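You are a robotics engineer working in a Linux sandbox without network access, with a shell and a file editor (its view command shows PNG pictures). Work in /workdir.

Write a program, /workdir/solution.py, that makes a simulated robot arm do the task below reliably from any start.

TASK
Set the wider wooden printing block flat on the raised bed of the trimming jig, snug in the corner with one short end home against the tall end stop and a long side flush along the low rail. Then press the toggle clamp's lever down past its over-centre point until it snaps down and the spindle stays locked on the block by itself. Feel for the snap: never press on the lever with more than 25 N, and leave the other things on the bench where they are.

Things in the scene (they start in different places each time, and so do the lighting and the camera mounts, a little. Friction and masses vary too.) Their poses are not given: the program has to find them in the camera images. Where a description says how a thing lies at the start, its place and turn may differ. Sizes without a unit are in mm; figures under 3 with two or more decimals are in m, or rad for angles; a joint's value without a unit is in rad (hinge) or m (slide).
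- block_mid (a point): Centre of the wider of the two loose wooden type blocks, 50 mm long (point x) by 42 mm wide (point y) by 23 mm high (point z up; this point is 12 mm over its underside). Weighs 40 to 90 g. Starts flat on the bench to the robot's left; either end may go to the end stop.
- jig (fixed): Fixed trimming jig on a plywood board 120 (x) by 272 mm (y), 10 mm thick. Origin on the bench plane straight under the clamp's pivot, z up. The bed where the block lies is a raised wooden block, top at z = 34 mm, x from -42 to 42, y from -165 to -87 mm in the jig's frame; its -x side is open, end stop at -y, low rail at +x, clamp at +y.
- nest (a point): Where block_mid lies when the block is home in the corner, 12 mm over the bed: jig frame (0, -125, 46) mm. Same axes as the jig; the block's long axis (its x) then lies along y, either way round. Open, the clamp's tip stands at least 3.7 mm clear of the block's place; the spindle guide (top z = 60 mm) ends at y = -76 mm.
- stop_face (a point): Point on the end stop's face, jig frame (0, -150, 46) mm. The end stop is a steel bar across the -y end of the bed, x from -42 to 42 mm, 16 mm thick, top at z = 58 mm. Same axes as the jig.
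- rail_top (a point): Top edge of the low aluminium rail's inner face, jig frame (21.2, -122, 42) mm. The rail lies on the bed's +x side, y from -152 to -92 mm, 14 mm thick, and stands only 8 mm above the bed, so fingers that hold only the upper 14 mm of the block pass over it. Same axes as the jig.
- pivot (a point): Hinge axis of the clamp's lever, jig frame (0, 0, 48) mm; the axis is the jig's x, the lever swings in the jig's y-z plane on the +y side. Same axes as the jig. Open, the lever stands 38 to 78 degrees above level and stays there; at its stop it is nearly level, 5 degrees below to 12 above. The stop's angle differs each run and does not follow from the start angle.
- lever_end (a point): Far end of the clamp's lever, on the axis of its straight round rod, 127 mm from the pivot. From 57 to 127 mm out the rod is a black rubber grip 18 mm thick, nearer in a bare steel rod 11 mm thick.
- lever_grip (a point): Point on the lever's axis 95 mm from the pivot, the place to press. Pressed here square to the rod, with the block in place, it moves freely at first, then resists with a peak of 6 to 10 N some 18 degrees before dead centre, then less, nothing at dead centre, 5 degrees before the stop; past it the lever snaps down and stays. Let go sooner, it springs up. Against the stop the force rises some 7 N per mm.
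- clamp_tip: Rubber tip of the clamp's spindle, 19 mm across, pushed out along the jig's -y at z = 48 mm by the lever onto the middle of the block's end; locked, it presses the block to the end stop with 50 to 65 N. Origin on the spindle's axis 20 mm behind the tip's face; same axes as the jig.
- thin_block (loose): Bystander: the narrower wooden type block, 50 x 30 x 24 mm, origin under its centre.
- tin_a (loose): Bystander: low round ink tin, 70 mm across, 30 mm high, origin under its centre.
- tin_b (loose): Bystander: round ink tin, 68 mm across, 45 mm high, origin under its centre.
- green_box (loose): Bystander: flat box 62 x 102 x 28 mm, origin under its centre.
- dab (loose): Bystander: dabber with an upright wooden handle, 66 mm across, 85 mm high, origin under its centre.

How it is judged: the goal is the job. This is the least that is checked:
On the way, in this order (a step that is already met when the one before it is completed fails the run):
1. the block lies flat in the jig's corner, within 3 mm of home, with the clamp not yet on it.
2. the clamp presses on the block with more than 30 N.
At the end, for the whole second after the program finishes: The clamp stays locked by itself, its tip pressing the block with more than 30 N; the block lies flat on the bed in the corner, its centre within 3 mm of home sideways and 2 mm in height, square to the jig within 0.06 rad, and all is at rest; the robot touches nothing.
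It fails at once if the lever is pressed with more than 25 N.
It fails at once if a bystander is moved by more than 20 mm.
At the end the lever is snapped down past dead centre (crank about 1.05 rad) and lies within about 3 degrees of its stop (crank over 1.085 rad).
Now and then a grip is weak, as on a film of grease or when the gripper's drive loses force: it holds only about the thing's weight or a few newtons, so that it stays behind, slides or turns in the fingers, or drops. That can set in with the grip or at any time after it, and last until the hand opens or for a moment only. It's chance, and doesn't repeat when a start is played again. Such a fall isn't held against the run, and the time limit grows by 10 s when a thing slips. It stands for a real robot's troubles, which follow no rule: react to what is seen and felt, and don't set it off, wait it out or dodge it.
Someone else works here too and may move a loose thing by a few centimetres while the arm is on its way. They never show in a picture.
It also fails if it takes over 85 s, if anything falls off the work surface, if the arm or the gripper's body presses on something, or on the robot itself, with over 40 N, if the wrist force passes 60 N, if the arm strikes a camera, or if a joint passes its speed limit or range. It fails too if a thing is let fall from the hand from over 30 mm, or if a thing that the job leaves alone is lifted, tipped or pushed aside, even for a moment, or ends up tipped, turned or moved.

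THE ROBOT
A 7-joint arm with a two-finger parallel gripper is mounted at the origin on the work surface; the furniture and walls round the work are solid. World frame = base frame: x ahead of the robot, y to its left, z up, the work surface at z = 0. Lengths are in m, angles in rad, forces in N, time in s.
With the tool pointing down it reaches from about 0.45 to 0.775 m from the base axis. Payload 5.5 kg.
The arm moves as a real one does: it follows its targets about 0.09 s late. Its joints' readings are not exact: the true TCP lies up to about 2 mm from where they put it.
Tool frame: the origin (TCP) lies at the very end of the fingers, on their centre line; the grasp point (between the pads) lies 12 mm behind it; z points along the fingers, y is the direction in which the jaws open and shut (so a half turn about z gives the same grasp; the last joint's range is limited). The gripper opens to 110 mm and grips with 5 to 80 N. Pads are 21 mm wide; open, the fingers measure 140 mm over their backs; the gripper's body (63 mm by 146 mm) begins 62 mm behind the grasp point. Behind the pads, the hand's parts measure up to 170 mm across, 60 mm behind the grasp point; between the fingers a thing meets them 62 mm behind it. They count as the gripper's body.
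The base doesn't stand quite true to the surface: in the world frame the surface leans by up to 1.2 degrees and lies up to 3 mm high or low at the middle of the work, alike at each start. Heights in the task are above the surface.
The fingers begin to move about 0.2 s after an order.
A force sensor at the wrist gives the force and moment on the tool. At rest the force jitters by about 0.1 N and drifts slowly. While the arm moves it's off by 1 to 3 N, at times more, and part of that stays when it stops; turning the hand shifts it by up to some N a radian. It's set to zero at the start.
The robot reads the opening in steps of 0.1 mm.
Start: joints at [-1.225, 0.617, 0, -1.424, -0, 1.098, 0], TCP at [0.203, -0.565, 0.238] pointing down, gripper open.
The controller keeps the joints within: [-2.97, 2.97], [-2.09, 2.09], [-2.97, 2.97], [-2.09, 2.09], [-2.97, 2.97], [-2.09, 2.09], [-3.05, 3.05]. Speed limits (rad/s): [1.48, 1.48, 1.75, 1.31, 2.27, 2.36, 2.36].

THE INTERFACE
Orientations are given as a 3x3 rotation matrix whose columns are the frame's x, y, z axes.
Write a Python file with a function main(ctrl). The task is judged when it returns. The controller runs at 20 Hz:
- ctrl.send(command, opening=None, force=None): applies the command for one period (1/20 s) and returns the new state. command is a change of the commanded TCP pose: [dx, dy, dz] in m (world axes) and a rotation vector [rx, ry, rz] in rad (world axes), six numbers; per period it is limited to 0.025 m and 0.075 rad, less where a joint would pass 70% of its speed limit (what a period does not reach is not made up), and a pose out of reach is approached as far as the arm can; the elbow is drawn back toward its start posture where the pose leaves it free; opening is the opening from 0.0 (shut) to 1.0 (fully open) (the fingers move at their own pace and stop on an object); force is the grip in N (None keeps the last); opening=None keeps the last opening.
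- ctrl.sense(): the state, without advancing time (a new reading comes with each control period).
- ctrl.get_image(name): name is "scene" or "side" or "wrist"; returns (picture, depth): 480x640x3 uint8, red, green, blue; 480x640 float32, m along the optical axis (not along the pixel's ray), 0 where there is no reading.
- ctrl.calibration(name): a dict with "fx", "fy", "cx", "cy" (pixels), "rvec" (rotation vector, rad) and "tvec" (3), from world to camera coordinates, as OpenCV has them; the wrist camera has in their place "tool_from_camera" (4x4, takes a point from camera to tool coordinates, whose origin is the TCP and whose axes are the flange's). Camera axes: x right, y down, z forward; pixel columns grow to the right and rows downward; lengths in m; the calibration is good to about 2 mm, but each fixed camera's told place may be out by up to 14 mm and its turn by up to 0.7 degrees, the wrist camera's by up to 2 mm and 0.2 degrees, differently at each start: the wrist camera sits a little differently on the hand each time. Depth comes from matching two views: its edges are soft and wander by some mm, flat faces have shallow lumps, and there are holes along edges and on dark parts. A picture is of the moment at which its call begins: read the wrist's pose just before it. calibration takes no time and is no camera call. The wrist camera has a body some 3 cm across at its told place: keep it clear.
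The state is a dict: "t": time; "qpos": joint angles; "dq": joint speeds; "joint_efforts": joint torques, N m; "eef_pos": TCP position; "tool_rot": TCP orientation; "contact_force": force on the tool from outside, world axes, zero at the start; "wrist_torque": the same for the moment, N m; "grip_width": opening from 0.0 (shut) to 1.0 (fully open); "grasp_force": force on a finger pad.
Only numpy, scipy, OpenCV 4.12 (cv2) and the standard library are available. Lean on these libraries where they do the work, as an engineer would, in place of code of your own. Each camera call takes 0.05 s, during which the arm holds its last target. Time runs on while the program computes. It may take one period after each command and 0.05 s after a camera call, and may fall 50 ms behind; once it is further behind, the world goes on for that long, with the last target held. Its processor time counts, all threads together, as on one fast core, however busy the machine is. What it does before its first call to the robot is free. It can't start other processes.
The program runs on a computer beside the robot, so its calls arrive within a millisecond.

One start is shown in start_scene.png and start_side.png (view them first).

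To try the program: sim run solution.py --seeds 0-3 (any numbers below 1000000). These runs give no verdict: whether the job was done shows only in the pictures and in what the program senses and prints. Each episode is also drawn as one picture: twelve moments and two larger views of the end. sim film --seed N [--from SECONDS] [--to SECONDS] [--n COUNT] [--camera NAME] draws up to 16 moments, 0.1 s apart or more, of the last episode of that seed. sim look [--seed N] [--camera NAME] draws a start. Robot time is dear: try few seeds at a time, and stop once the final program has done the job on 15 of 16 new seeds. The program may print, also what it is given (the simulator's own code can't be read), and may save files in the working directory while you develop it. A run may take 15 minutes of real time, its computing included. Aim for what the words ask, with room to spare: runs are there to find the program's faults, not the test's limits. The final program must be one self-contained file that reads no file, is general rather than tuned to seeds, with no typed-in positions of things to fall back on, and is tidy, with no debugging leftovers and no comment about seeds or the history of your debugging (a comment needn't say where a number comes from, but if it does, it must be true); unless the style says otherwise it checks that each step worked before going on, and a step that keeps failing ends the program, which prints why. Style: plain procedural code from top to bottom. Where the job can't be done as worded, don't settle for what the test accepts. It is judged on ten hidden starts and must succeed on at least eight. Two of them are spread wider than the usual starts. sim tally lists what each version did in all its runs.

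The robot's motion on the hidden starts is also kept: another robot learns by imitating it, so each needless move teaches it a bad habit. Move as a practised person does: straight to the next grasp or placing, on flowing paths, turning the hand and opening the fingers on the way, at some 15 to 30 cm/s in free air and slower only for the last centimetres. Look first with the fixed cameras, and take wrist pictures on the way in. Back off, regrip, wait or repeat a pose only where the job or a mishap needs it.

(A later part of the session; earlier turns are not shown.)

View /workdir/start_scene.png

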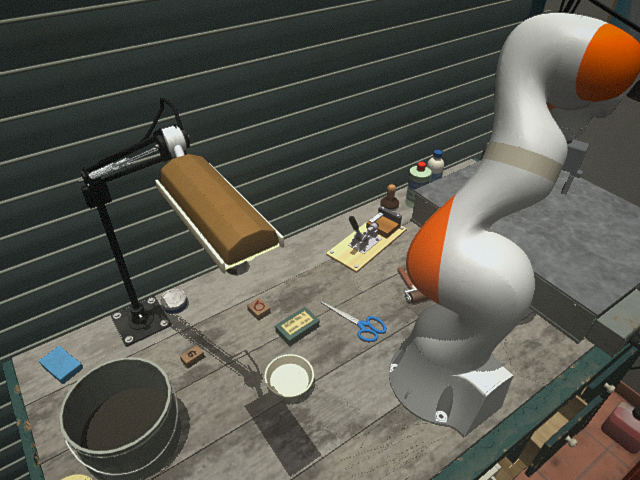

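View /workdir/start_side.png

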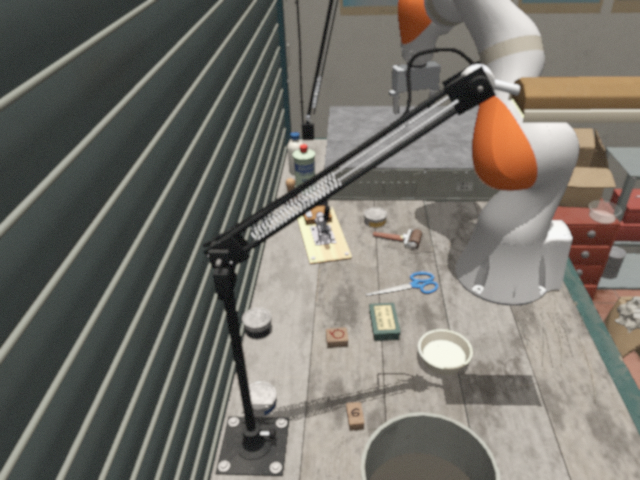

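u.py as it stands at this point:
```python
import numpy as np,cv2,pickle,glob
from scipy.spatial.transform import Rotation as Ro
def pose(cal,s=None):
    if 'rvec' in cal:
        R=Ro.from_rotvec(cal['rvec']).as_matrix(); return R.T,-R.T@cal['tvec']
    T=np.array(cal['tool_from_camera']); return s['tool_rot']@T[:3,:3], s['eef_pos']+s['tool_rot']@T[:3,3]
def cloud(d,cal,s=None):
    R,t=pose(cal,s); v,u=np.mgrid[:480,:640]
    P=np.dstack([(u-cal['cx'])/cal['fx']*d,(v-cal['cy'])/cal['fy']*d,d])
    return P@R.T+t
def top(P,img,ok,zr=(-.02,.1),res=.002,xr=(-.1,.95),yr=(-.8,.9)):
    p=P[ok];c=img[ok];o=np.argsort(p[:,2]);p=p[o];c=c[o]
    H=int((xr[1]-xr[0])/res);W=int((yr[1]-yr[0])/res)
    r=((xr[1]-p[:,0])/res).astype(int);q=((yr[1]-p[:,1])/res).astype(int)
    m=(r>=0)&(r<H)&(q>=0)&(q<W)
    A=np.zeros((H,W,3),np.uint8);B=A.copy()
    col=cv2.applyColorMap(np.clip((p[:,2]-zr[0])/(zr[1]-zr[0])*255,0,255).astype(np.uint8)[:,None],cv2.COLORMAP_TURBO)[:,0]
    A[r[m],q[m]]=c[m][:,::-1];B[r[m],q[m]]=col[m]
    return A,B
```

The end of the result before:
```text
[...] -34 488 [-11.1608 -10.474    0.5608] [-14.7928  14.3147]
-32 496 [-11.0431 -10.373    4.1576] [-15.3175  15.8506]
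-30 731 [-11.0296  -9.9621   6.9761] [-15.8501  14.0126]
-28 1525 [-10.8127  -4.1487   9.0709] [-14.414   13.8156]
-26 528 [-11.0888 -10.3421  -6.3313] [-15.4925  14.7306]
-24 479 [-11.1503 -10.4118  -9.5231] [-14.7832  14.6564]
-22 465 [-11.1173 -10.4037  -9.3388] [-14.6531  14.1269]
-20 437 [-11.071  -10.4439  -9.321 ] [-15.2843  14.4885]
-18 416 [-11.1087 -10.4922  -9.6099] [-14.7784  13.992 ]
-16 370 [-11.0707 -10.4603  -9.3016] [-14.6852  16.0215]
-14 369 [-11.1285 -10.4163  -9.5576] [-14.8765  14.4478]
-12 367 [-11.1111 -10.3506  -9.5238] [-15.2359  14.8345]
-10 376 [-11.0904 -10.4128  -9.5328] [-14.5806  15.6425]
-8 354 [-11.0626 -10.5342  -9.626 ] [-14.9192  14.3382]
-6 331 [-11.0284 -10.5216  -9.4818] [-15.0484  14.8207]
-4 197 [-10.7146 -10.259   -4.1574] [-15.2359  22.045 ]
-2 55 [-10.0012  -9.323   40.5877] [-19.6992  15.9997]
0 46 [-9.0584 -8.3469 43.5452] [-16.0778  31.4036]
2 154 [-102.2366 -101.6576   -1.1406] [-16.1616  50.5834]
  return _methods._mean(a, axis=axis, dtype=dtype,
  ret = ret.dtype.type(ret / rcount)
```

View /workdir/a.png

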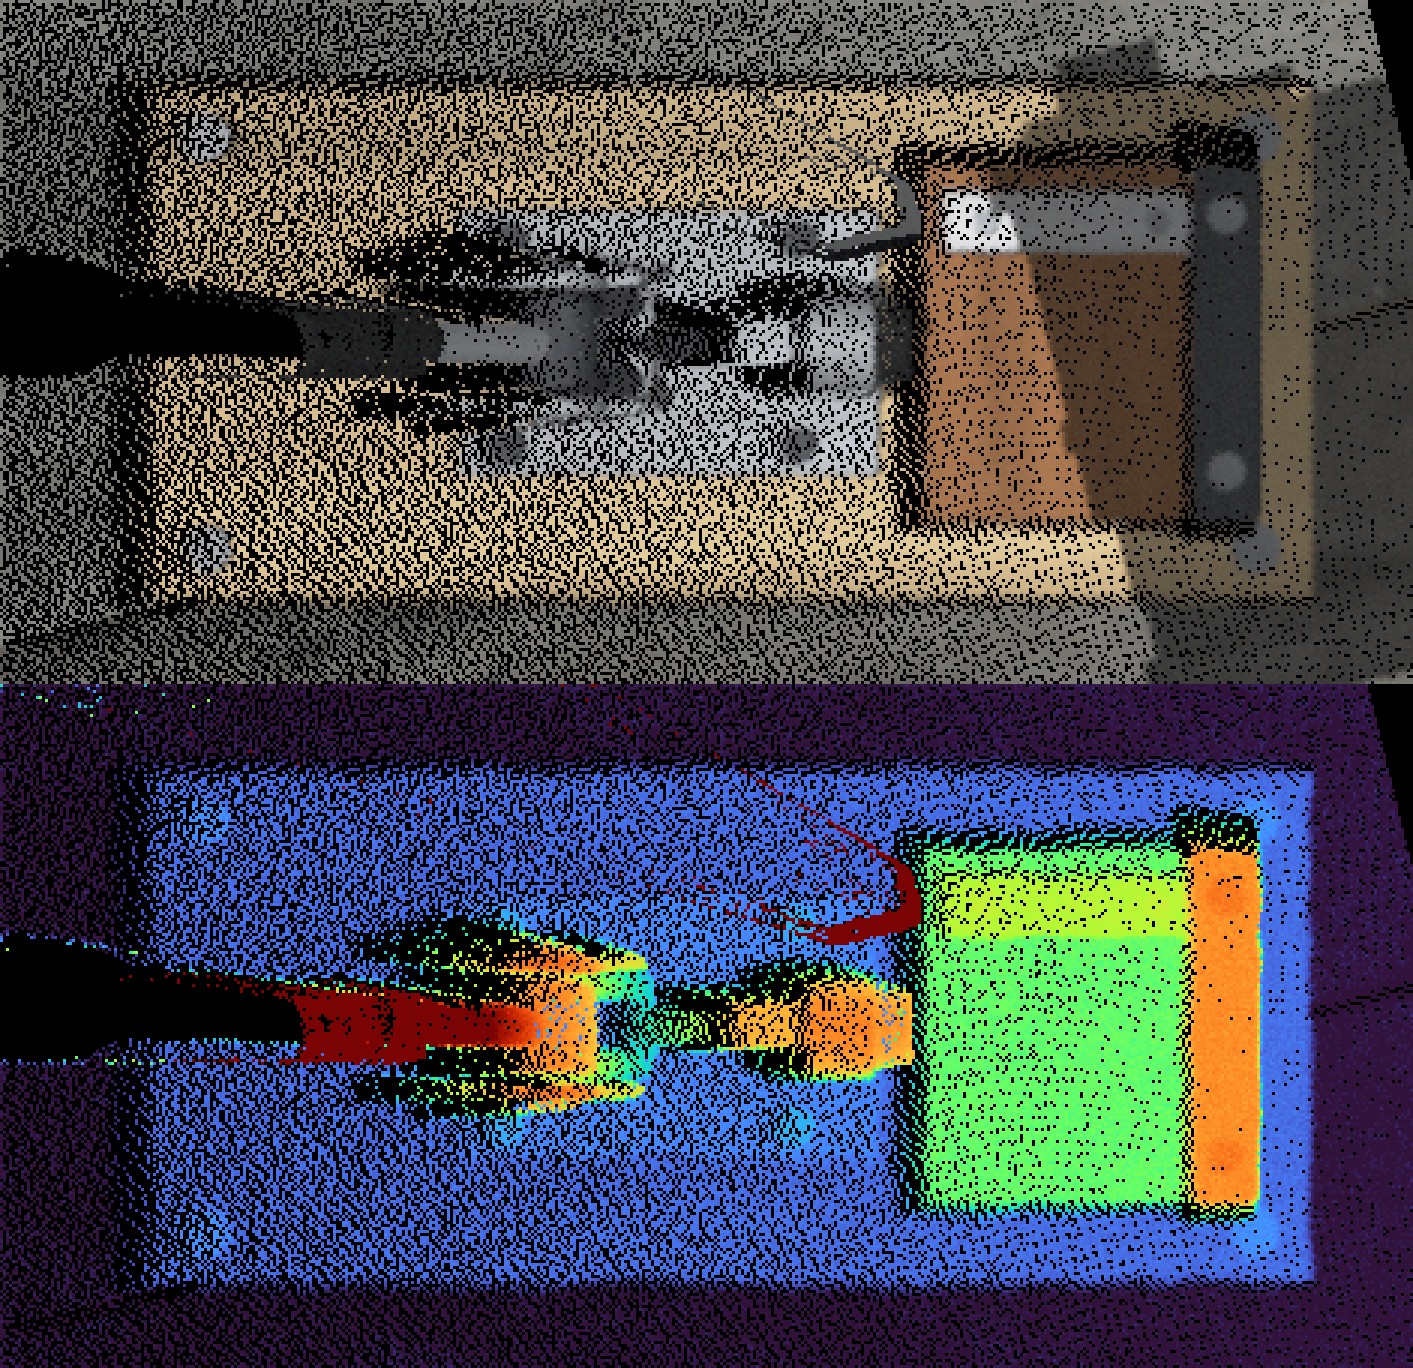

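```bash
cd /workdir; cat > p1.py <<'E'
"""Lay the wider type block in the corner of the trimming jig and lock the toggle clamp on it.

The fixed cameras find the jig and the block roughly, wrist pictures taken on the way fix them
exactly, and the wrist force seats the block and feels the lever snap.  Units: m, rad, N, s.
"""
import cv2
import numpy as np
from scipy.interpolate import CubicHermiteSpline, PchipInterpolator
from scipy.spatial.transform import Rotation

cv2.setNumThreads(1)

# The block, and the jig in its own frame.
BLOCK = np.array([0.050, 0.042, 0.023])
BED_Z, STOP_Y, RAIL_X, NEST_Y = 0.034, -0.150, 0.0212, -0.125
PIVOT_Z, PRESS_RADIUS, LEVER_LENGTH, GRIP_RADIUS = 0.048, 0.095, 0.127, 0.009
JIG_BOXES = 1e-3 * np.array([            # x from, x to, y from, y to, top
    [-60, 60, -178, 94, 10],             # board
    [-42, 42, -165, -87, 34],            # bed
    [21, 35, -152, -92, 42],             # rail
    [-42, 42, -166, -150, 58],           # end stop
    [-12, 12, -88, -45, 60],             # spindle and guide
    [-20, 20, -30, 15, 62]])             # bearing of the lever
JIG_EDGES = 1e-3 * np.array([            # from x, y, to x, y (top face on the left), top, foot
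    [-42, -90, -42, -147, 34, 10], [42, -147, 42, -90, 34, 10],
    [-15, -87, -39, -87, 34, 10], [39, -87, 15, -87, 34, 10],
    [18, -150, -39, -150, 58, 34], [-39, -166, 39, -166, 58, 10],
    [21.2, -95, 21.2, -147, 42, 34], [35.2, -147, 35.2, -95, 42, 34],
    [-60, 75, -60, -160, 10, 0], [60, -160, 60, 75, 10, 0],
    [-42, -178, 42, -178, 10, 0], [42, 94, -42, 94, 10, 0]])


# ---------------------------------------------------------------- frames

def frame(origin, x_axis, z_axis):
    """4x4 frame with the given z axis and its x axis as near to x_axis as that allows."""
    z = np.asarray(z_axis) / np.linalg.norm(z_axis)
    y = np.cross(z, x_axis)
    y /= np.linalg.norm(y)
    return np.vstack([np.column_stack([np.cross(y, z), y, z, origin]), [0, 0, 0, 1]])


def shift(x=0.0, y=0.0, z=0.0, turn=(0.0, 0.0, 0.0)):
    """4x4 frame from an offset and a rotation vector."""
    T = np.eye(4)
    T[:3, :3] = Rotation.from_rotvec(turn).as_matrix()
    T[:3, 3] = x, y, z
    return T


def local(T, points):
    """World points in the frame T."""
    T = T.astype(points.dtype)
    return (points - T[:3, 3]) @ T[:3, :3]


def tool_frame(state):
    return frame(state["eef_pos"], state["tool_rot"][:, 0], state["tool_rot"][:, 2])


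# ---------------------------------------------------------------- seeing

def take_view(ctrl, name):
    """One picture as world points, with the bench's frame and each pixel's height above it."""
    tool = tool_frame(ctrl.sense())
    rgb, depth = ctrl.get_image(name)
    cal = ctrl.calibration(name)
    if name == "wrist":
        camera = tool @ np.asarray(cal["tool_from_camera"])
    else:
        camera = np.linalg.inv(shift(*np.ravel(cal["tvec"]), turn=np.ravel(cal["rvec"])))
    depth = np.where(depth > 0, depth, np.float32(np.nan))
    u = ((np.arange(depth.shape[1]) - cal["cx"]) / cal["fx"]).astype(np.float32)
    v = ((np.arange(depth.shape[0]) - cal["cy"]) / cal["fy"]).astype(np.float32)
    points = cv2.transform(cv2.merge([depth * u, depth * v[:, None], depth]), camera[:3])

    sample = points[::8, ::8].reshape(-1, 3)
    near = (np.abs(sample[:, 2]) < 0.05) & (np.hypot(sample[:, 0], sample[:, 1]) < 0.9)
    sample = sample[near]
    if len(sample) < 200:
        raise RuntimeError(f"the {name} camera does not see the bench")
    rows = np.column_stack([sample[:, :2], np.ones(len(sample))])
    plane = np.array([0.0, 0.0, np.percentile(sample[:, 2], 35)])
    for tolerance in (0.015, 0.008, 0.005, 0.003, 0.003):
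        flat = np.abs(sample[:, 2] - rows @ plane) < tolerance
        plane = np.linalg.lstsq(rows[flat], sample[flat, 2], rcond=None)[0]
    bench = frame([0, 0, plane[2]], [1, 0, 0], [-plane[0], -plane[1], 1])
    height = cv2.transform(points, np.linalg.inv(bench)[2:3])
    white = np.median(rgb[::8, ::8].reshape(-1, 3)[near][flat], axis=0)
    return {"rgb": rgb, "white": white, "points": points, "height": height, "bench": bench,
            "camera": camera, "cal": cal, "tool": tool, "wrist": name == "wrist"}


def on_bench(view, xy, x_axis):
    """Frame on this view's bench plane at the world place xy."""
    origin, normal = view["bench"][:3, 3], view["bench"][:3, 2]
    z = origin[2] - normal[:2] @ xy / normal[2]
    return frame([xy[0], xy[1], z], x_axis, normal)


def fit_edges(view, T, edges):
    """Slide and turn T in its own plane until the height steps in view lie on the given edges.

    Returns the frame and whether the steps that were found fix all three freedoms.
    """
    ends = edges[:, :4].reshape(-1, 2, 2)
    spots = np.linspace(ends[:, 0], ends[:, 1], 14, axis=1).reshape(-1, 2)
    along = ends[:, 1] - ends[:, 0]
    out = np.repeat(along[:, ::-1] * [1, -1] / np.linalg.norm(along, axis=1)[:, None], 14, axis=0)
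    top, foot = np.repeat(edges[:, 4], 14), np.repeat(edges[:, 5], 14)
    middle, index, cal = (top + foot) / 2, np.arange(len(spots)), view["cal"]
    rows = np.column_stack([out, spots[:, 0] * out[:, 1] - spots[:, 1] * out[:, 0]])
    height = cv2.transform(view["points"], np.linalg.inv(T)[2:3])
    for reach in (0.008, 0.006, 0.004, 0.004):
        # A wall that faces the camera is crossed at half height, a hidden one at its top edge.
        facing = np.sum((local(T, view["camera"][:3, 3])[:2] - spots) * out, axis=1) > 0
        across = np.linspace(-reach, reach, 33)
        probes = np.dstack([spots[:, None] + across[:, None] * out[:, None],
                            np.repeat(np.where(facing, middle, top)[:, None], 33, axis=1)])
        rays = local(np.linalg.inv(T) @ view["camera"], probes).astype(np.float32)
        drop = cv2.remap(height, rays[..., 0] / rays[..., 2] * float(cal["fx"]) + float(cal["cx"]),
                         rays[..., 1] / rays[..., 2] * float(cal["fy"]) + float(cal["cy"]),
                         cv2.INTER_LINEAR, borderValue=np.nan) - middle[:, None]
        first = np.argmax(drop < 0, axis=1)
        last = np.where((drop >= 0) & (np.arange(33) < first[:, None]), np.arange(33), 0).max(axis=1)
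        highest = np.nan_to_num(drop, nan=-1).max(axis=1) + middle
        good = (first > 0) & (first - last < 7) & (drop[index, last] >= 0)
        good &= np.abs(highest - top) < 0.004
        high, low = drop[index, last][good], drop[index, first][good]
        error = across[last[good]] + (across[first[good]] - across[last[good]]) * high / (high - low)
        step = np.zeros(3)
        weight = np.ones(len(error))
        for _ in range(4):
            normal = (rows[good].T * weight) @ rows[good]
            step = np.linalg.solve(normal + np.diag([0.1, 0.1, 1e-5]), rows[good].T @ (weight * error))
            weight = 1 / (1 + ((error - rows[good] @ step) / 0.001) ** 2)
        T = T @ shift(step[0], step[1], turn=(0, 0, step[2]))
    return T, min(normal[0, 0], normal[1, 1]) > 4 and weight.mean() > 0.6


def jig_height(xy, margin=0.0):
    """Height of the jig without its lever at the given places in its frame."""
    height = np.zeros(xy.shape[:-1], np.float32)
    for x0, x1, y0, y1, top in JIG_BOXES:
        height[(np.abs(xy[..., 0] - (x0 + x1) / 2) < (x1 - x0) / 2 + margin)
               & (np.abs(xy[..., 1] - (y0 + y1) / 2) < (y1 - y0) / 2 + margin)] = top
    return height


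def height_levels(height):
    """Three channels that mark the bench, the board and what stands on the board."""
    return np.stack([np.abs(height) < 0.005, (height >= 0.005) & (height < 0.02),
                     (height >= 0.02) & (height < 0.07)], axis=-1).astype(np.float32)


def match_jig(view, centre, span, yaws, cell):
    """Best match of the jig's shape to the bench seen from above: its frame and a score up to 1."""
    size = int(2 * span / cell)
    stride = 2 if view["wrist"] else 1
    height = view["height"][::stride, ::stride]
    seen = height < 0.07
    cells = np.round((view["points"][::stride, ::stride, :2][seen] - centre + span) / cell).astype(int)
    inside = np.all((cells >= 0) & (cells < size), axis=1)
    chart = np.full((size, size), np.nan, np.float32)
    np.fmax.at(chart, tuple(cells[inside].T), height[seen][inside])
    levels = height_levels(chart)
    levels = 2 * levels - levels.sum(axis=2, keepdims=True)
    half = int(0.17 / cell)
    grid = np.mgrid[-half:half + 1, -half:half + 1].transpose(1, 2, 0) * cell
    middle = np.array([0, JIG_BOXES[0, 2:4].mean()])
    upright = height_levels(jig_height(grid + middle)) * [1, 1, 2]
    upright[jig_height(grid + middle, 0.02) == 0] = 0
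    upright = (upright / upright.sum()).astype(np.float32)
    best = (-1.0, None, None)
    for yaw in yaws:
        turn = cv2.getRotationMatrix2D((half, half), np.degrees(yaw), 1)
        scores = cv2.matchTemplate(levels, cv2.warpAffine(upright, turn, upright.shape[:2]), cv2.TM_CCORR)
        _, score, _, (column, row) = cv2.minMaxLoc(scores)
        if score > best[0]:
            best = score, yaw, (np.array([row, column]) + half) * cell + centre - span
    score, yaw, xy = best
    return on_bench(view, xy, [np.cos(yaw), np.sin(yaw), 0]) @ shift(*-middle), score


def lever_angle(view, jig):
    """Angle of the lever above level, or None if too little of it shows."""
    p = local(jig, view["points"][view["height"] > 0.03][::2]) - [0, 0, PIVOT_Z]
    out = np.hypot(p[:, 1], p[:, 2])
    keep = (np.abs(p[:, 0]) < 0.010) & (p[:, 1] > -0.005) & (out > 0.03) & (out < 0.12)
    thin = 1 + np.count_nonzero(keep) // 800
    p, out = p[keep][::thin], out[keep][::thin]
    angles = np.radians(np.arange(-12, 90, 0.5))[:, None]
    above = p[:, 2] * np.cos(angles) - p[:, 1] * np.sin(angles)
    miss = np.hypot(above, p[:, 0]) - np.where(out > 0.057, GRIP_RADIUS, 0.0055)
    votes = np.sum(np.exp(-(miss / 0.0015) ** 2) * (above > -0.003), axis=1)
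    return angles[votes.argmax(), 0] if votes.max() > 60 else None


def find_block(view, jig):
    """The wide block in this view, or None.

    Returns a frame at its centre (z through the upper face, x along that face's longer side),
    its size along these axes and how far what was seen differs from that size.
    """
    stride = 2 if view["wrist"] else 1
    points, height = view["points"][::stride, ::stride], view["height"][::stride, ::stride]
    red, green, blue = cv2.split(view["rgb"][::stride, ::stride] / view["white"].astype(np.float32))
    mask = (height > 0.012) & (height < 0.095) & (red > 1.2 * blue) & (red > 1.1 * green)
    mask[mask] = height[mask] > jig_height(local(jig, points[mask])[:, :2], 0.002) + 0.008
    mask = cv2.morphologyEx(mask.astype(np.uint8), cv2.MORPH_CLOSE, np.ones((3, 3)))
    count, labels, stats, _ = cv2.connectedComponentsWithStats(mask)
    best = None
    for label in np.flatnonzero(stats[1:, cv2.CC_STAT_AREA] > 60) + 1:
        blob = (labels == label) & np.isfinite(height)
        cloud, up = points[blob].astype(float), view["bench"][:3, 2]
        level = np.percentile(height[blob], 75)
        face = cloud[np.abs(height[blob] - level) < (0.003 if view["wrist"] else 0.005)]
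        if len(face) < 30:
            continue
        T = frame(face.mean(axis=0), [1, 0, 0], up)
        if view["wrist"]:
            for _ in range(4):
                T = frame(face.mean(axis=0), [1, 0, 0], np.linalg.eigh(np.cov(face.T))[1][:, 0])
                face = cloud[np.abs(local(T, cloud)[:, 2]) < 0.002]
            lean = T[:3, 2] @ up
            T = frame(T[:3, 3], [1, 0, 0], up if abs(lean) > np.cos(0.06) else T[:3, 2] * np.sign(lean))
        middle, sides, angle = cv2.minAreaRect(local(T, face)[:, :2].astype(np.float32))
        T = T @ shift(*middle, turn=(0, 0, np.radians(angle + 90 * (sides[1] > sides[0]))))
        seen = np.sort(sides)[::-1]
        for size in (BLOCK, BLOCK[[0, 2, 1]], BLOCK[[1, 2, 0]]):
            misfit = np.abs(seen - size[:2]).max() + max(0.0, size[2] - level - 0.003)
            if DEBUG and misfit < .02: print('      ', T[:3,3].round(3), (seen*1e3).round(1), round(level*1e3,1), len(face), round(misfit*1e3,1))
            if best is None or misfit < best["misfit"]:
                best = {"frame": T @ shift(z=-size[2] / 2), "size": size, "misfit": misfit}
    return best
DEBUG=0
E
cat > t2.py <<'E'
from u import *
import p1,time,sys
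from p1 import *
np.set_printoptions(precision=4,suppress=True,linewidth=150)
class C:
    def __init__(s,st,o):s.st=st;s.o=o
    def sense(s):return s.st
    def get_image(s,n):return s.o[n][0]
    def calibration(s,n):return s.o[n][1]
yaw=lambda T:round(np.degrees(np.arctan2(T[1,0],T[0,0])),2)
p1.DEBUG=1
for k,f in enumerate(sorted(glob.glob('d/st*'))):
    o=pickle.load(open(f,'rb'))
    for n in('scene','side'):
        t=time.time();v=take_view(C(o['s'],o),n);t1=time.time()
        J,sc=match_jig(v,np.array([.3,0]),.65,np.radians(np.arange(0,360,8)),.008);t2=time.time()
        print(k,n,J[:3,3],yaw(J),round(sc,2))
        b=find_block(v,J);t3=time.time()
print(t1-t,t2-t1,t3-t2)
log,pics=pickle.load(open('d/ex.pkl','rb'))
J=frame([.55,-.1,0],[1,-.3,0],[0,0,1])
for k,(s,im,cal) in enumerate(pics):
    t=time.time();v=take_view(C(s,{'wrist':(im,cal)}),'wrist');t1=time.time()
    if k in(0,1,2,3,4,5,11,12,13):
        J0,sc=match_jig(v,np.array([.54,-.15]),.21,np.radians(np.arange(-26,-4,3)),.004);t2=time.time()
        J,ok=fit_edges(v,J0,JIG_EDGES);t3=time.time();a=lever_angle(v,J);t4=time.time()
        print(k,round(sc,2),J0[:3,3],J[:3,3],(J@[0,-.125,0,1])[:3],yaw(J),ok,a and np.degrees(a),np.diff([t,t1,t2,t3,t4]))
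    t=time.time();b=find_block(v,J);print(k,time.time()-t)
E
python3 t2.py
```

```text
0 scene [ 0.538  -0.112   0.0041] -0.01 0.55
       [0.461 0.257 0.019] [50.  39.4] 24.3 177 2.6
       [ 0.219 -0.117  0.037] [38.4 17.5] 31.9 50 18.7
       [0.43  0.455 0.015] [53.3 27.6] 23.9 165 14.4
       [0.43  0.455 0.015] [53.3 27.6] 23.9 165 19.7
0 side [ 0.53   -0.112   0.0152] -0.01 0.55
       [ 0.215 -0.137  0.047] [60.1 25.2] 29.9 85 16.8
       [ 0.215 -0.137  0.047] [60.1 25.2] 29.9 85 19.2
       [0.46  0.256 0.028] [47.9 43.3] 23.9 247 2.1
       [0.432 0.454 0.022] [51.2 29.1] 23.2 262 12.9
1 scene [ 0.5038  0.0636 -0.0152] -8.0 0.49
       [0.503 0.317 0.006] [55.1 42.6] 23.9 197 5.1
       [0.387 0.493 0.008] [43.5 32.9] 25.3 178 9.1
       [0.347 0.702 0.016] [59.4 33.4] 35.0 203 9.4
       [0.347 0.702 0.016] [59.4 33.4] 35.0 203 14.4
       [0.303 0.738 0.013] [66.8 55.9] 32.2 267 16.8
1 side [ 0.5198  0.0556 -0.0142] -8.0 0.57
       [ 0.233 -0.131  0.016] [56.4 22.6] 29.9 76 19.4
       [ 0.233 -0.131  0.016] [56.4 22.6] 29.9 76 15.5
       [0.523 0.318 0.005] [51.8 44.5] 22.4 306 2.5
       [0.409 0.492 0.005] [48.3 28.6] 24.2 288 13.4
2 scene [ 0.4944  0.0544 -0.0111] 16.0 0.55
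       [ 0.221 -0.124  0.025] [33.7 23.8] 32.8 58 18.2
       [0.363 0.345 0.009] [53.3 40.7] 23.6 253 3.3
       [0.404 0.462 0.008] [47.1 33.5] 24.1 194 8.5
       [0.363 0.617 0.017] [40.8 19.8] 34.2 82 14.0
       [0.363 0.617 0.017] [40.8 19.8] 34.2 82 15.9
2 side [ 0.4784  0.0464 -0.0015] 15.98 0.57
       [ 0.212 -0.142  0.034] [58.1 23. ] 29.4 69 19.0
       [ 0.212 -0.142  0.034] [58.1 23. ] 29.4 69 17.7
       [0.351 0.342 0.016] [46.3 46.1] 23.3 303 4.1
       [0.394 0.456 0.014] [50.3 26.7] 23.9 253 15.3
       [0.394 0.456 0.014] [50.3 26.7] 23.9 253 18.7
3 scene [ 0.5176 -0.0896 -0.0064] -16.01 0.5
       [ 0.2   -0.13   0.029] [38.3 19.6] 31.2 51 19.5
       [ 0.2   -0.13   0.029] [38.3 19.6] 31.2 51 19.5
       [0.447 0.356 0.015] [49.9 40.7] 24.8 203 1.3
       [0.396 0.476 0.013] [48.5 30.5] 23.6 188 11.5
3 side [ 0.5256 -0.0736 -0.0187] -16.01 0.53
       [ 0.21  -0.141  0.018] [63.2 23.1] 31.5 81 18.9
       [0.453 0.366 0.001] [44.9 41.5] 24.7 298 5.1
       [ 0.402  0.485 -0.   ] [50.4 32. ] 23.7 298 10.0
4 scene [ 0.5184 -0.1056  0.0043] 15.98 0.56
       [ 0.207 -0.12   0.039] [38.7 20.4] 31.3 52 19.1
       [ 0.207 -0.12   0.039] [38.7 20.4] 31.3 52 19.1
       [0.522 0.356 0.017] [53.2 42.3] 22.4 198 3.2
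       [0.416 0.463 0.016] [54.7 29.3] 21.8 175 12.7
4 side [ 0.5264 -0.1136 -0.0138] 15.99 0.42
       [ 0.218 -0.148  0.024] [58.9 19.5] 33.6 55 14.2
       [0.534 0.35  0.003] [49.2 40.2] 23.7 280 1.8
       [0.425 0.457 0.002] [47.2 26.2] 22.8 226 15.8
       [0.425 0.457 0.002] [47.2 26.2] 22.8 226 19.4
5 scene [ 0.482   0.008  -0.0001] -0.01 0.54
       [0.509 0.287 0.017] [50.6 43. ] 24.7 185 1.0
       [ 0.222 -0.127  0.037] [32.4 28.4] 31.7 61 17.6
       [0.4   0.439 0.014] [48.9 26.7] 23.4 154 15.3
       [0.4   0.439 0.014] [48.9 26.7] 23.4 154 19.3
5 side [ 0.4878  0.0076 -0.0046] -8.0 0.61
       [ 0.22  -0.141  0.03 ] [60.4 20.5] 31.2 66 18.2
       [0.506 0.287 0.015] [46.  42.9] 24.1 252 4.0
       [0.395 0.439 0.013] [50.8 26.7] 23.2 254 15.3
       [0.395 0.439 0.013] [50.8 26.7] 23.2 254 19.4
6 scene [ 0.586  -0.048   0.0048] -0.0 0.6
       [0.565 0.343 0.023] [47.  32.5] 25.0 121 9.5
       [ 0.228 -0.117  0.039] [37.4 26.3] 31.9 49 15.7
       [ 0.228 -0.117  0.039] [37.4 26.3] 31.9 49 19.6
       [ 0.228 -0.117  0.039] [37.4 26.3] 31.9 49 19.6
       [0.447 0.461 0.02 ] [50.3 42.4] 23.1 248 0.4
6 side [ 0.57  -0.048  0.004] 0.0 0.51
       [ 0.214 -0.127  0.036] [58.1 22. ] 31.2 81 16.0
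       [0.556 0.345 0.021] [51.7 28.2] 24.9 199 13.8
       [0.556 0.345 0.021] [51.7 28.2] 24.9 199 19.3
       [0.438 0.464 0.017] [47.4 44.7] 22.9 386 2.7
7 scene [ 0.5176 -0.0256 -0.0018] -16.0 0.53
       [0.508 0.278 0.019] [51.1 40.5] 24.3 175 1.5
       [ 0.208 -0.124  0.031] [44.6 24.7] 31.4 64 17.3
       [ 0.208 -0.124  0.031] [44.6 24.7] 31.4 64 13.1
       [ 0.208 -0.124  0.031] [44.6 24.7] 31.4 64 18.2
       [0.373 0.516 0.017] [49.7 31.5] 23.7 208 10.5
7 side [ 0.5336 -0.0176 -0.0254] -16.01 0.57
       [ 0.221 -0.131  0.013] [48.1 19.1] 33.9 50 9.0
       [ 0.221 -0.131  0.013] [48.1 19.1] 33.9 50 19.2
       [ 0.521  0.282 -0.005] [47.2 45.4] 23.3 258 3.4
       [ 0.382  0.518 -0.005] [50.  29.8] 23.6 292 12.2
8 scene [0.5002 0.0876 0.0072] 8.0 0.55
       [ 0.223 -0.13   0.044] [45.9 20.7] 32.9 55 10.2
       [ 0.223 -0.13   0.044] [45.9 20.7] 32.9 55 18.0
       [0.501 0.341 0.023] [49.5 40.4] 22.8 187 1.6
       [0.379 0.458 0.023] [45.3 31.6] 25.9 165 10.4
8 side [0.4842 0.0796 0.0057] 7.98 0.6
       [ 0.209 -0.156  0.045] [55.7 21.7] 32.1 61 12.6
       [0.483 0.334 0.022] [44.4 43.8] 23.1 262 5.6
       [0.359 0.453 0.023] [49.  29.3] 24.8 266 12.7
9 scene [ 0.5278  0.0796 -0.0125] -8.01 0.56
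       [ 0.203 -0.124  0.024] [30.1 29.3] 30.6 52 19.9
       [0.361 0.311 0.009] [47.2 40.3] 23.3 201 2.8
       [0.399 0.443 0.009] [49.8 31.5] 25.2 186 10.5
9 side [ 0.5438  0.0876 -0.0038] -8.01 0.62
       [0.379 0.316 0.017] [44.1 42.9] 24.2 293 5.9
       [0.412 0.448 0.015] [51.1 28.3] 24.8 277 13.7
       [0.412 0.448 0.015] [51.1 28.3] 24.8 277 19.5
10 scene [ 0.4718 -0.0244  0.0011] -8.0 0.52
       [0.52  0.161 0.018] [55.9 38.9] 22.1 165 5.9
       [0.392 0.444 0.013] [53.2 30.1] 23.6 191 11.9
10 side [ 0.4718 -0.0164  0.0037] -8.01 0.59
       [ 0.608 -0.301  0.087] [56.1 19.3] 78.7 34 6.1
       [ 0.608 -0.301  0.087] [56.1 19.3] 78.7 34 14.1
       [ 0.226 -0.137  0.04 ] [55.7 20.7] 32.3 74 12.5
       [0.517 0.175 0.022] [47.  46.3] 23.7 212 4.3
       [0.393 0.457 0.017] [52.1 29.3] 23.6 279 12.7
11 scene [ 0.5278 -0.0724  0.0037] -8.0 0.52
       [0.511 0.253 0.021] [56.3 38.8] 22.4 175 6.3
       [ 0.213 -0.121  0.032] [42.1 25.6] 27.1 63 16.4
       [ 0.213 -0.121  0.032] [42.1 25.6] 27.1 63 19.8
       [0.405 0.473 0.02 ] [49.  30.8] 23.2 178 11.2
11 side [ 0.5358 -0.0644 -0.0075] -8.01 0.58
       [0.514 0.262 0.012] [34.9 28.7] 23.8 65 15.1
       [0.404 0.485 0.012] [49.2 29.2] 23.9 277 12.8
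12 scene [0.4558 0.0236 0.0055] -8.0 0.48
       [ 0.206 -0.126  0.038] [43.4 24.9] 29.6 55 17.1
       [ 0.206 -0.126  0.038] [43.4 24.9] 29.6 55 16.0
       [ 0.206 -0.126  0.038] [43.4 24.9] 29.6 55 19.3
       [0.41  0.402 0.021] [55.3 39.8] 23.5 249 5.3
       [0.419 0.479 0.019] [54.6 27.4] 23.0 172 14.6
12 side [0.4638 0.0316 0.0036] -8.02 0.53
       [ 0.208 -0.142  0.041] [61.3 22.9] 31.2 81 19.1
       [ 0.208 -0.142  0.041] [61.3 22.9] 31.2 81 19.1
       [0.409 0.405 0.022] [50.4 43.2] 23.9 373 1.2
       [0.417 0.481 0.02 ] [45.8 32.2] 23.7 308 9.8
13 scene [ 0.4616  0.0224 -0.0038] -16.01 0.54
       [ 0.207 -0.127  0.031] [41.8 22.9] 28.8 59 19.1
       [ 0.207 -0.127  0.031] [41.8 22.9] 28.8 59 18.3
       [ 0.207 -0.127  0.031] [41.8 22.9] 28.8 59 18.3
       [0.412 0.429 0.012] [48.6 29.8] 24.2 153 12.2
       [0.337 0.384 0.015] [53.6 37.5] 25.6 227 4.5
       [0.301 0.62  0.017] [40.8 21.5] 31.7 69 16.5
       [0.301 0.62  0.017] [40.8 21.5] 31.7 69 16.8
       [0.328 0.681 0.016] [64.1 35. ] 32.5 157 14.1
13 side [0.4936 0.0224 0.0021] -16.0 0.56
       [0.364 0.386 0.02 ] [49.3 42.6] 23.5 349 0.7
       [0.443 0.432 0.018] [52.  32.2] 22.6 295 9.8
14 scene [ 0.514   0.04   -0.0062] -0.0 0.52
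       [0.527 0.209 0.016] [53.  39.6] 24.1 156 3.0
       [0.389 0.448 0.014] [51.3 26.7] 23.8 171 15.3
       [0.389 0.448 0.014] [51.3 26.7] 23.8 171 18.9
14 side [ 0.5358  0.0236 -0.0053] -8.0 0.61
       [ 0.233 -0.147  0.03 ] [58.6 22.5] 30.8 78 19.5
       [ 0.233 -0.147  0.03 ] [58.6 22.5] 30.8 78 16.8
       [0.54  0.19  0.013] [50.2 46.8] 22.9 226 4.8
       [0.401 0.429 0.011] [46.2 32.9] 24.3 262 9.1
15 scene [ 0.4558 -0.0084 -0.0087] -8.0 0.54
       [0.48  0.169 0.013] [52.8 39.7] 24.4 161 2.8
       [ 0.206 -0.131  0.023] [32.4 29.7] 29.7 67 17.6
       [0.38  0.43  0.011] [47.2 35.6] 23.3 182 6.4
15 side [ 0.4558 -0.0004 -0.0047] -8.01 0.61
       [ 0.571 -0.3    0.076] [56.7 20.4] 77.6 33 6.7
       [ 0.571 -0.3    0.076] [56.7 20.4] 77.6 33 14.7
       [ 0.21  -0.129  0.03 ] [53.8 23.4] 29.6 70 18.6
       [ 0.21  -0.129  0.03 ] [53.8 23.4] 29.6 70 13.2
       [0.483 0.183 0.016] [46.1 43.3] 25.3 213 3.9
       [0.382 0.443 0.011] [48.5 31.9] 23.0 281 10.1
0.005838871002197266 1.1607038974761963 0.038483619689941406
0 0.54 [ 0.5282 -0.0873  0.0023] [ 0.5315 -0.0877  0.0023] [ 0.5014 -0.209   0.0046] -13.93 True None [0.0522 0.159  0.0092 0.0143]
       [ 0.562 -0.345  0.085] [29.5 23. ] 76.4 139 12.5
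0 0.020248889923095703
1 0.69 [ 0.5322 -0.0833  0.0021] [ 0.5312 -0.0877  0.0022] [ 0.5012 -0.209   0.0044] -13.86 True 58.5 [0.0111 0.1782 0.0081 0.011 ]
       [ 0.564 -0.344  0.088] [27.4 26.6] 80.3 286 14.6
       [ 0.222 -0.146  0.036] [57.8 23.5] 31.4 406 18.5
       [ 0.222 -0.146  0.036] [57.8 23.5] 31.4 406 15.4
1 0.01876354217529297
2 0.75 [ 0.5322 -0.0873  0.0021] [ 0.5311 -0.0879  0.0021] [ 0.5012 -0.2092  0.0043] -13.85 True 59.00000000000001 [0.0125 0.1628 0.0082 0.0114]
       [ 0.227 -0.142  0.034] [50.5 19.6] 29.6 240 12.8
2 0.017979860305786133
3 0.75 [ 0.5322 -0.0873  0.002 ] [ 0.5311 -0.0877  0.002 ] [ 0.5011 -0.2091  0.0043] -13.88 True 59.00000000000001 [0.0082 0.1554 0.0096 0.0172]
3 0.010307550430297852
4 0.66 [ 0.5322 -0.0793  0.0018] [ 0.533  -0.0795  0.0018] [ 0.5031 -0.2008  0.0041] -13.82 False 63.50000000000001 [0.0119 0.1646 0.0087 0.0142]
4 0.009947538375854492
5 0.52 [ 0.5322 -0.0833  0.0018] [ 0.5306 -0.088   0.0019] [ 0.5009 -0.2094  0.0042] -13.73 True 59.00000000000001 [0.0109 0.159  0.0093 0.0121]
5 0.01009058952331543
6 0.006803274154663086
       [0.459 0.36  0.018] [48.  42.6] 24.1 558 2.0
7 0.01017308235168457
       [0.458 0.36  0.018] [48.6 41.9] 24.1 675 1.4
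       [0.405 0.479 0.016] [46.8 31. ] 23.8 232 11.0
8 0.014916658401489258
       [0.459 0.36  0.018] [48.8 42. ] 24.1 1183 1.2
9 0.013244867324829102
10 0.010291576385498047
11 0.49 [ 0.5322 -0.0913  0.002 ] [ 0.5313 -0.088   0.002 ] [ 0.5013 -0.2093  0.0044] -13.92 True None [0.0082 0.1693 0.0084 0.0063]
       [ 0.567 -0.334  0.076] [31.4  9.2] 69.0 27 18.6
       [ 0.567 -0.334  0.076] [31.4  9.2] 69.0 27 13.8
11 0.012907743453979492
12 0.37 [ 0.5322 -0.0913  0.0021] [ 0.5308 -0.0881  0.002 ] [ 0.5011 -0.2095  0.0044] -13.75 True None [0.0085 0.1681 0.0099 0.0064]
       [ 0.564 -0.326  0.031] [47.7 26.1] 27.7 1160 15.9
       [ 0.564 -0.326  0.031] [47.7 26.1] 27.7 1160 14.4
12 0.012154340744018555
13 0.63 [ 0.5322 -0.0833  0.0025] [ 0.5309 -0.0888  0.0026] [ 0.5011 -0.2102  0.0053] -13.8 True 59.00000000000001 [0.0087 0.1744 0.0077 0.0177]
13 0.01651906967163086
```

```bash
cd /workdir; python3 - <<'E'
s=open('p1.py').read()
a=s.index('def height_levels');b=s.index('def lever_angle')
s=s[:a]+'''def match_jig(view, centre, span, yaws, cell):
    """Best match of the jig's heights to the bench seen from above: its frame and a score up to 1."""
    size = int(2 * (span + 0.3) / cell)
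    corner = np.asarray(centre) - span - 0.3
    stride = 3 if view["wrist"] else 2
    height = view["height"][::stride, ::stride]
    seen = height < 0.07
    cells = np.round((view["points"][::stride, ::stride, :2][seen] - corner) / cell).astype(int)
    inside = np.all((cells >= 0) & (cells < size), axis=1)
    chart = np.full((size, size), np.nan, np.float32)
    chart[tuple(cells[inside].T)] = height[seen][inside]

    # Try the nest on every cell that is as high as the bed.
    places = np.argwhere(np.abs(chart - BED_Z) < 0.006)
    places = places[np.all(np.abs(places * cell + corner - centre) < span, axis=1)]
    if len(places) == 0:
        return None, 0.0
    spots = np.mgrid[-0.072:0.073:0.012, -0.19:0.11:0.0105].reshape(2, -1).T
    model = jig_height(spots)
    weight = np.where(model > 0.02, 2, 1).astype(np.float32)
    best = (-1.0, None, None)
    for yaw in yaws:
        turn = shift(turn=(0, 0, yaw))[:2, :2]
        offsets = np.round((spots - [0, NEST_Y]) @ turn.T / cell).astype(int)
        miss = np.abs(chart.ravel()[(places @ [size, 1])[:, None] + offsets @ [size, 1]] - model)
        scores = np.fmax(1 - miss / np.float32(0.008), 0) @ weight / weight.sum()
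        if scores.max() > best[0]:
            best = scores.max(), yaw, places[scores.argmax()] * cell + corner
    score, yaw, xy = best
    return on_bench(view, xy, [np.cos(yaw), np.sin(yaw), 0]) @ shift(y=-NEST_Y), score


'''+s[b:]
s=s.replace('(0.008, 0.006, 0.004, 0.004)','(0.010, 0.006, 0.004, 0.004)')
a=s.index('        middle, sides, angle');b=s.index('        for size in (BLOCK,')
s=s[:a]+'''        eye = local(T, view["camera"][:3, 3])
        rays = local(T, face) - eye
        flat = (eye - rays * eye[2] / rays[:, 2:])[:, :2]
        middle, _, angle = cv2.minAreaRect(flat.astype(np.float32))
        angle = np.radians(angle)
        seen = np.sqrt(12) * np.std(flat @ shift(turn=(0, 0, angle))[:2, :2], axis=0)
        T = T @ shift(*middle, turn=(0, 0, angle + np.pi / 2 * (seen[1] > seen[0])))
        seen = np.sort(seen)[::-1]
'''+s[b:]
s=s.replace("misfit < .02: print('      ',","misfit < .02 and size is BLOCK and T[1,3]>0: print('      ',round(np.degrees(np.arctan2(T[1,0],T[0,0]))%180),")
open('p1.py','w').write(s)
E
sed -i 's/np.array(\[.3,0\]),.65,np.radians(np.arange(0,360,8)),.008/np.array([0,0]),.8,np.radians(np.arange(0,360,8)),.01/; s/np.array(\[.54,-.15\]),.21,np.radians(np.arange(-26,-4,3)),.004/np.array([.51,-.2]),.05,np.radians(np.arange(-26,-4,3)),.004/' t2.py; python3 t2.py
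```

```text
0 scene [ 0.5326 -0.1162  0.0042] 7.99 0.4
       164 [0.459 0.258 0.019] [47.2 38.5] 24.3 177 3.5
       129 [0.428 0.455 0.015] [51.1 26.1] 23.9 165 15.9
0 side [ 0.53   -0.1251  0.0156] -0.01 0.37
       162 [0.46  0.258 0.028] [45.8 41.4] 23.9 247 4.2
       135 [0.432 0.456 0.022] [48.5 27.1] 23.2 262 14.9
1 scene [ 0.4974  0.0538 -0.0151] -8.0 0.44
       153 [0.503 0.318 0.006] [47.9 41.2] 23.9 197 2.1
       50 [0.385 0.494 0.008] [43.1 29.6] 25.3 178 12.4
       145 [0.347 0.704 0.016] [52.8 29.5] 35.0 203 12.5
       162 [0.307 0.74  0.013] [63.6 40.6] 32.2 267 13.6
1 side [ 0.5274  0.0438 -0.0141] -8.0 0.45
       145 [0.523 0.32  0.005] [48.9 43.2] 22.4 306 1.2
       55 [0.409 0.494 0.005] [48.6 27.5] 24.2 288 14.5
2 scene [ 0.4955  0.0402 -0.011 ] 16.0 0.45
       177 [0.361 0.346 0.009] [51.1 39.1] 23.6 253 2.9
       74 [0.402 0.462 0.008] [46.8 31. ] 24.1 194 11.0
2 side [ 0.4755  0.0401 -0.0013] 15.98 0.44
       172 [0.352 0.344 0.016] [45.  43.4] 23.3 303 5.0
       79 [0.393 0.458 0.014] [48.2 25.8] 23.9 253 16.2
3 scene [ 0.5074 -0.0962 -0.0062] -8.01 0.41
       9 [0.444 0.357 0.015] [46.8 39.5] 24.8 203 3.2
       42 [0.394 0.476 0.013] [45.6 29.8] 23.6 188 12.2
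3 side [ 0.5245 -0.0899 -0.0185] -16.01 0.42
       7 [0.454 0.367 0.001] [43.9 41.6] 24.7 298 6.1
       39 [ 0.402  0.488 -0.   ] [46.1 28.8] 23.7 298 13.2
4 scene [ 0.5155 -0.1099  0.0044] 15.98 0.41
       155 [0.52  0.356 0.017] [50.1 39.7] 22.4 198 2.3
       113 [0.415 0.464 0.016] [50.3 29. ] 21.8 175 13.0
4 side [ 0.2613  0.0896 -0.0124] 151.99 0.31
       150 [0.533 0.351 0.003] [47.  37.7] 23.7 280 4.3
       110 [0.425 0.458 0.002] [44.2 25.9] 22.8 226 16.1
5 scene [ 0.49   -0.005   0.0001] -0.01 0.44
       33 [0.507 0.288 0.017] [50.2 39.7] 24.7 185 2.3
       102 [0.398 0.44  0.014] [48.3 24.2] 23.4 154 17.8
5 side [ 0.4874  0.0038 -0.0045] -8.0 0.49
       33 [0.506 0.29  0.015] [44.1 40. ] 24.1 252 5.9
       94 [0.395 0.441 0.013] [48.6 26.6] 23.2 254 15.4
6 scene [ 0.59   -0.065   0.0051] -0.0 0.38
       113 [0.563 0.344 0.023] [44.6 30.2] 25.0 121 11.8
       9 [0.445 0.462 0.02 ] [49.2 40.4] 23.1 248 1.6
6 side [ 0.5774 -0.0462  0.004 ] -8.0 0.37
       108 [0.555 0.347 0.021] [48.3 26.7] 24.9 199 15.3
       3 [0.439 0.465 0.017] [45.9 41.5] 22.9 386 4.1
7 scene [ 0.5145 -0.0398 -0.0017] -16.0 0.43
       1 [0.506 0.279 0.019] [47.8 38.8] 24.3 175 3.2
       128 [0.371 0.516 0.017] [47.6 29.6] 23.7 208 12.4
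7 side [ 0.5345 -0.0299 -0.0253] -16.01 0.45
       6 [ 0.521  0.284 -0.005] [44.3 40.9] 23.3 258 5.7
       134 [ 0.383  0.519 -0.005] [42.9 29.1] 23.6 292 12.9
8 scene [0.4956 0.0801 0.0074] 15.99 0.44
       12 [0.499 0.342 0.022] [49. 39.] 22.8 187 3.0
       63 [0.377 0.458 0.023] [44.  28.2] 25.9 165 13.8
8 side [0.4826 0.0638 0.006 ] 7.98 0.47
       12 [0.482 0.337 0.022] [44.2 40.7] 23.1 262 5.8
       66 [0.359 0.454 0.023] [46.2 28.2] 24.8 266 13.8
9 scene [ 0.5274  0.0738 -0.0124] -8.01 0.46
       178 [0.359 0.312 0.009] [43.9 38.7] 23.3 201 6.1
       64 [0.398 0.443 0.009] [48.3 30.7] 25.2 186 11.3
9 side [ 0.5474  0.0738 -0.0036] -8.01 0.48
       177 [0.379 0.318 0.017] [44.  42.4] 24.2 293 6.0
       67 [0.413 0.45  0.015] [47.8 27.3] 24.8 277 14.7
10 scene [ 0.4774 -0.0362  0.0013] -8.0 0.45
       161 [0.517 0.162 0.018] [52.3 37.1] 22.1 165 4.9
       119 [0.391 0.445 0.013] [51.5 28.5] 23.6 191 13.5
10 side [ 0.4774 -0.0262  0.0038] -8.01 0.47
       151 [0.517 0.179 0.022] [44.5 41.4] 23.7 212 5.5
       115 [0.392 0.459 0.017] [47.5 27.6] 23.6 279 14.4
11 scene [ 0.5274 -0.0862  0.0038] -8.0 0.42
       2 [0.51  0.254 0.021] [52.4 39.2] 22.4 175 2.8
       63 [0.404 0.473 0.02 ] [45.8 29.7] 23.2 178 12.3
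11 side [ 0.5374 -0.0762 -0.0074] -8.01 0.44
       5 [0.514 0.263 0.012] [35.3 31. ] 23.8 65 14.7
       61 [0.403 0.487 0.011] [47.8 28.1] 23.9 277 13.9
12 scene [0.4674 0.0238 0.0054] -8.0 0.44
       154 [0.408 0.403 0.021] [50.6 38.9] 23.5 249 3.1
       177 [0.418 0.479 0.019] [48.4 26. ] 23.0 172 16.0
12 side [0.4574 0.0238 0.0038] -8.02 0.45
       155 [0.409 0.406 0.022] [48.  40.6] 23.9 373 2.0
       175 [0.417 0.483 0.02 ] [44.2 30.4] 23.7 308 11.6
13 scene [ 0.4644  0.0201 -0.0038] -16.01 0.45
       127 [0.411 0.429 0.012] [47.7 27.5] 24.2 153 14.5
       155 [0.335 0.385 0.015] [49.3 35.7] 25.6 227 6.3
       18 [0.329 0.681 0.016] [52.2 29.6] 32.5 157 12.4
       79 [0.221 0.796 0.005] [68.6 22.2] 22.5 113 19.8
13 side [0.4945 0.0101 0.0022] -16.0 0.45
       152 [0.364 0.386 0.02 ] [47.  41.2] 23.5 349 3.0
       128 [0.443 0.434 0.018] [50.  30.3] 22.6 295 11.7
14 scene [ 0.52    0.035  -0.0062] -0.0 0.44
       161 [0.526 0.212 0.015] [52.2 35.5] 24.1 156 6.5
       180 [0.387 0.449 0.014] [49.  25.9] 23.8 171 16.1
14 side [ 0.5374  0.0138 -0.0051] -8.0 0.48
       165 [0.54  0.194 0.013] [46.7 42. ] 22.9 226 3.3
       0 [0.401 0.431 0.01 ] [44.4 30.9] 24.3 262 11.1
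15 scene [ 0.4574 -0.0162 -0.0086] -8.0 0.47
       156 [0.477 0.171 0.013] [50.9 38. ] 24.4 161 4.0
       57 [0.379 0.432 0.011] [45. 31.] 23.3 182 11.0
15 side [ 0.4574 -0.0162 -0.0045] -8.01 0.49
       157 [0.483 0.185 0.016] [45.9 39.4] 25.3 213 4.1
       46 [0.383 0.445 0.011] [46.6 29.1] 23.0 281 12.9
0.008001089096069336 0.0416715145111084 0.04360032081604004
0 0.44 [ 0.5278 -0.0913  0.0024] [ 0.5315 -0.0877  0.0023] [ 0.5014 -0.209   0.0046] -13.93 True None [0.0143 0.0118 0.0103 0.027 ]
0 0.018765687942504883
1 0.6 [ 0.5278 -0.0913  0.0023] [ 0.5312 -0.0877  0.0022] [ 0.5012 -0.209   0.0044] -13.86 True 58.5 [0.0098 0.012  0.0082 0.0113]
1 0.02039051055908203
2 0.66 [ 0.5278 -0.0873  0.0021] [ 0.5311 -0.0879  0.0021] [ 0.5012 -0.2092  0.0043] -13.85 True 59.00000000000001 [0.0248 0.018  0.0095 0.012 ]
2 0.018867015838623047
3 0.69 [ 0.5342 -0.0887  0.002 ] [ 0.5311 -0.0877  0.002 ] [ 0.5011 -0.2091  0.0043] -13.88 True 59.00000000000001 [0.0097 0.0151 0.0097 0.0166]
3 0.00949406623840332
4 0.58 [ 0.5342 -0.0887  0.002 ] [ 0.5309 -0.0879  0.002 ] [ 0.501  -0.2093  0.0043] -13.81 True 59.00000000000001 [0.0117 0.0138 0.0089 0.0233]
4 0.009413480758666992
5 0.43 [ 0.5358 -0.0673  0.0015] [ 0.5358 -0.0673  0.0015] [ 0.506  -0.1887  0.0039] -13.8 False 69.0 [0.0104 0.0096 0.0093 0.0137]
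5 0.010152578353881836
6 0.005201101303100586
       9 [0.459 0.359 0.018] [47.3 41. ] 24.1 558 2.7
7 0.010364294052124023
       9 [0.458 0.359 0.018] [47.5 41.1] 24.1 675 2.5
       38 [0.407 0.477 0.016] [38.3 27.4] 23.8 232 14.6
8 0.014938116073608398
       9 [0.459 0.359 0.018] [48.  41.4] 24.1 1183 2.0
9 0.01113748550415039
10 0.008729219436645508
11 0.4 [ 0.5342 -0.0927  0.002 ] [ 0.5313 -0.088   0.002 ] [ 0.5012 -0.2093  0.0044] -13.92 True None [0.0097 0.0131 0.0151 0.0059]
11 0.01544952392578125
12 0.33 [ 0.5405 -0.0945  0.0021] [ 0.5308 -0.0881  0.002 ] [ 0.5011 -0.2095  0.0044] -13.75 True None [0.0148 0.0149 0.0093 0.0065]
12 0.010730743408203125
13 0.56 [ 0.5365 -0.0865  0.0025] [ 0.5309 -0.0888  0.0026] [ 0.5011 -0.2102  0.0053] -13.8 True 59.00000000000001 [0.0106 0.0149 0.0101 0.0185]
13 0.016020774841308594
```

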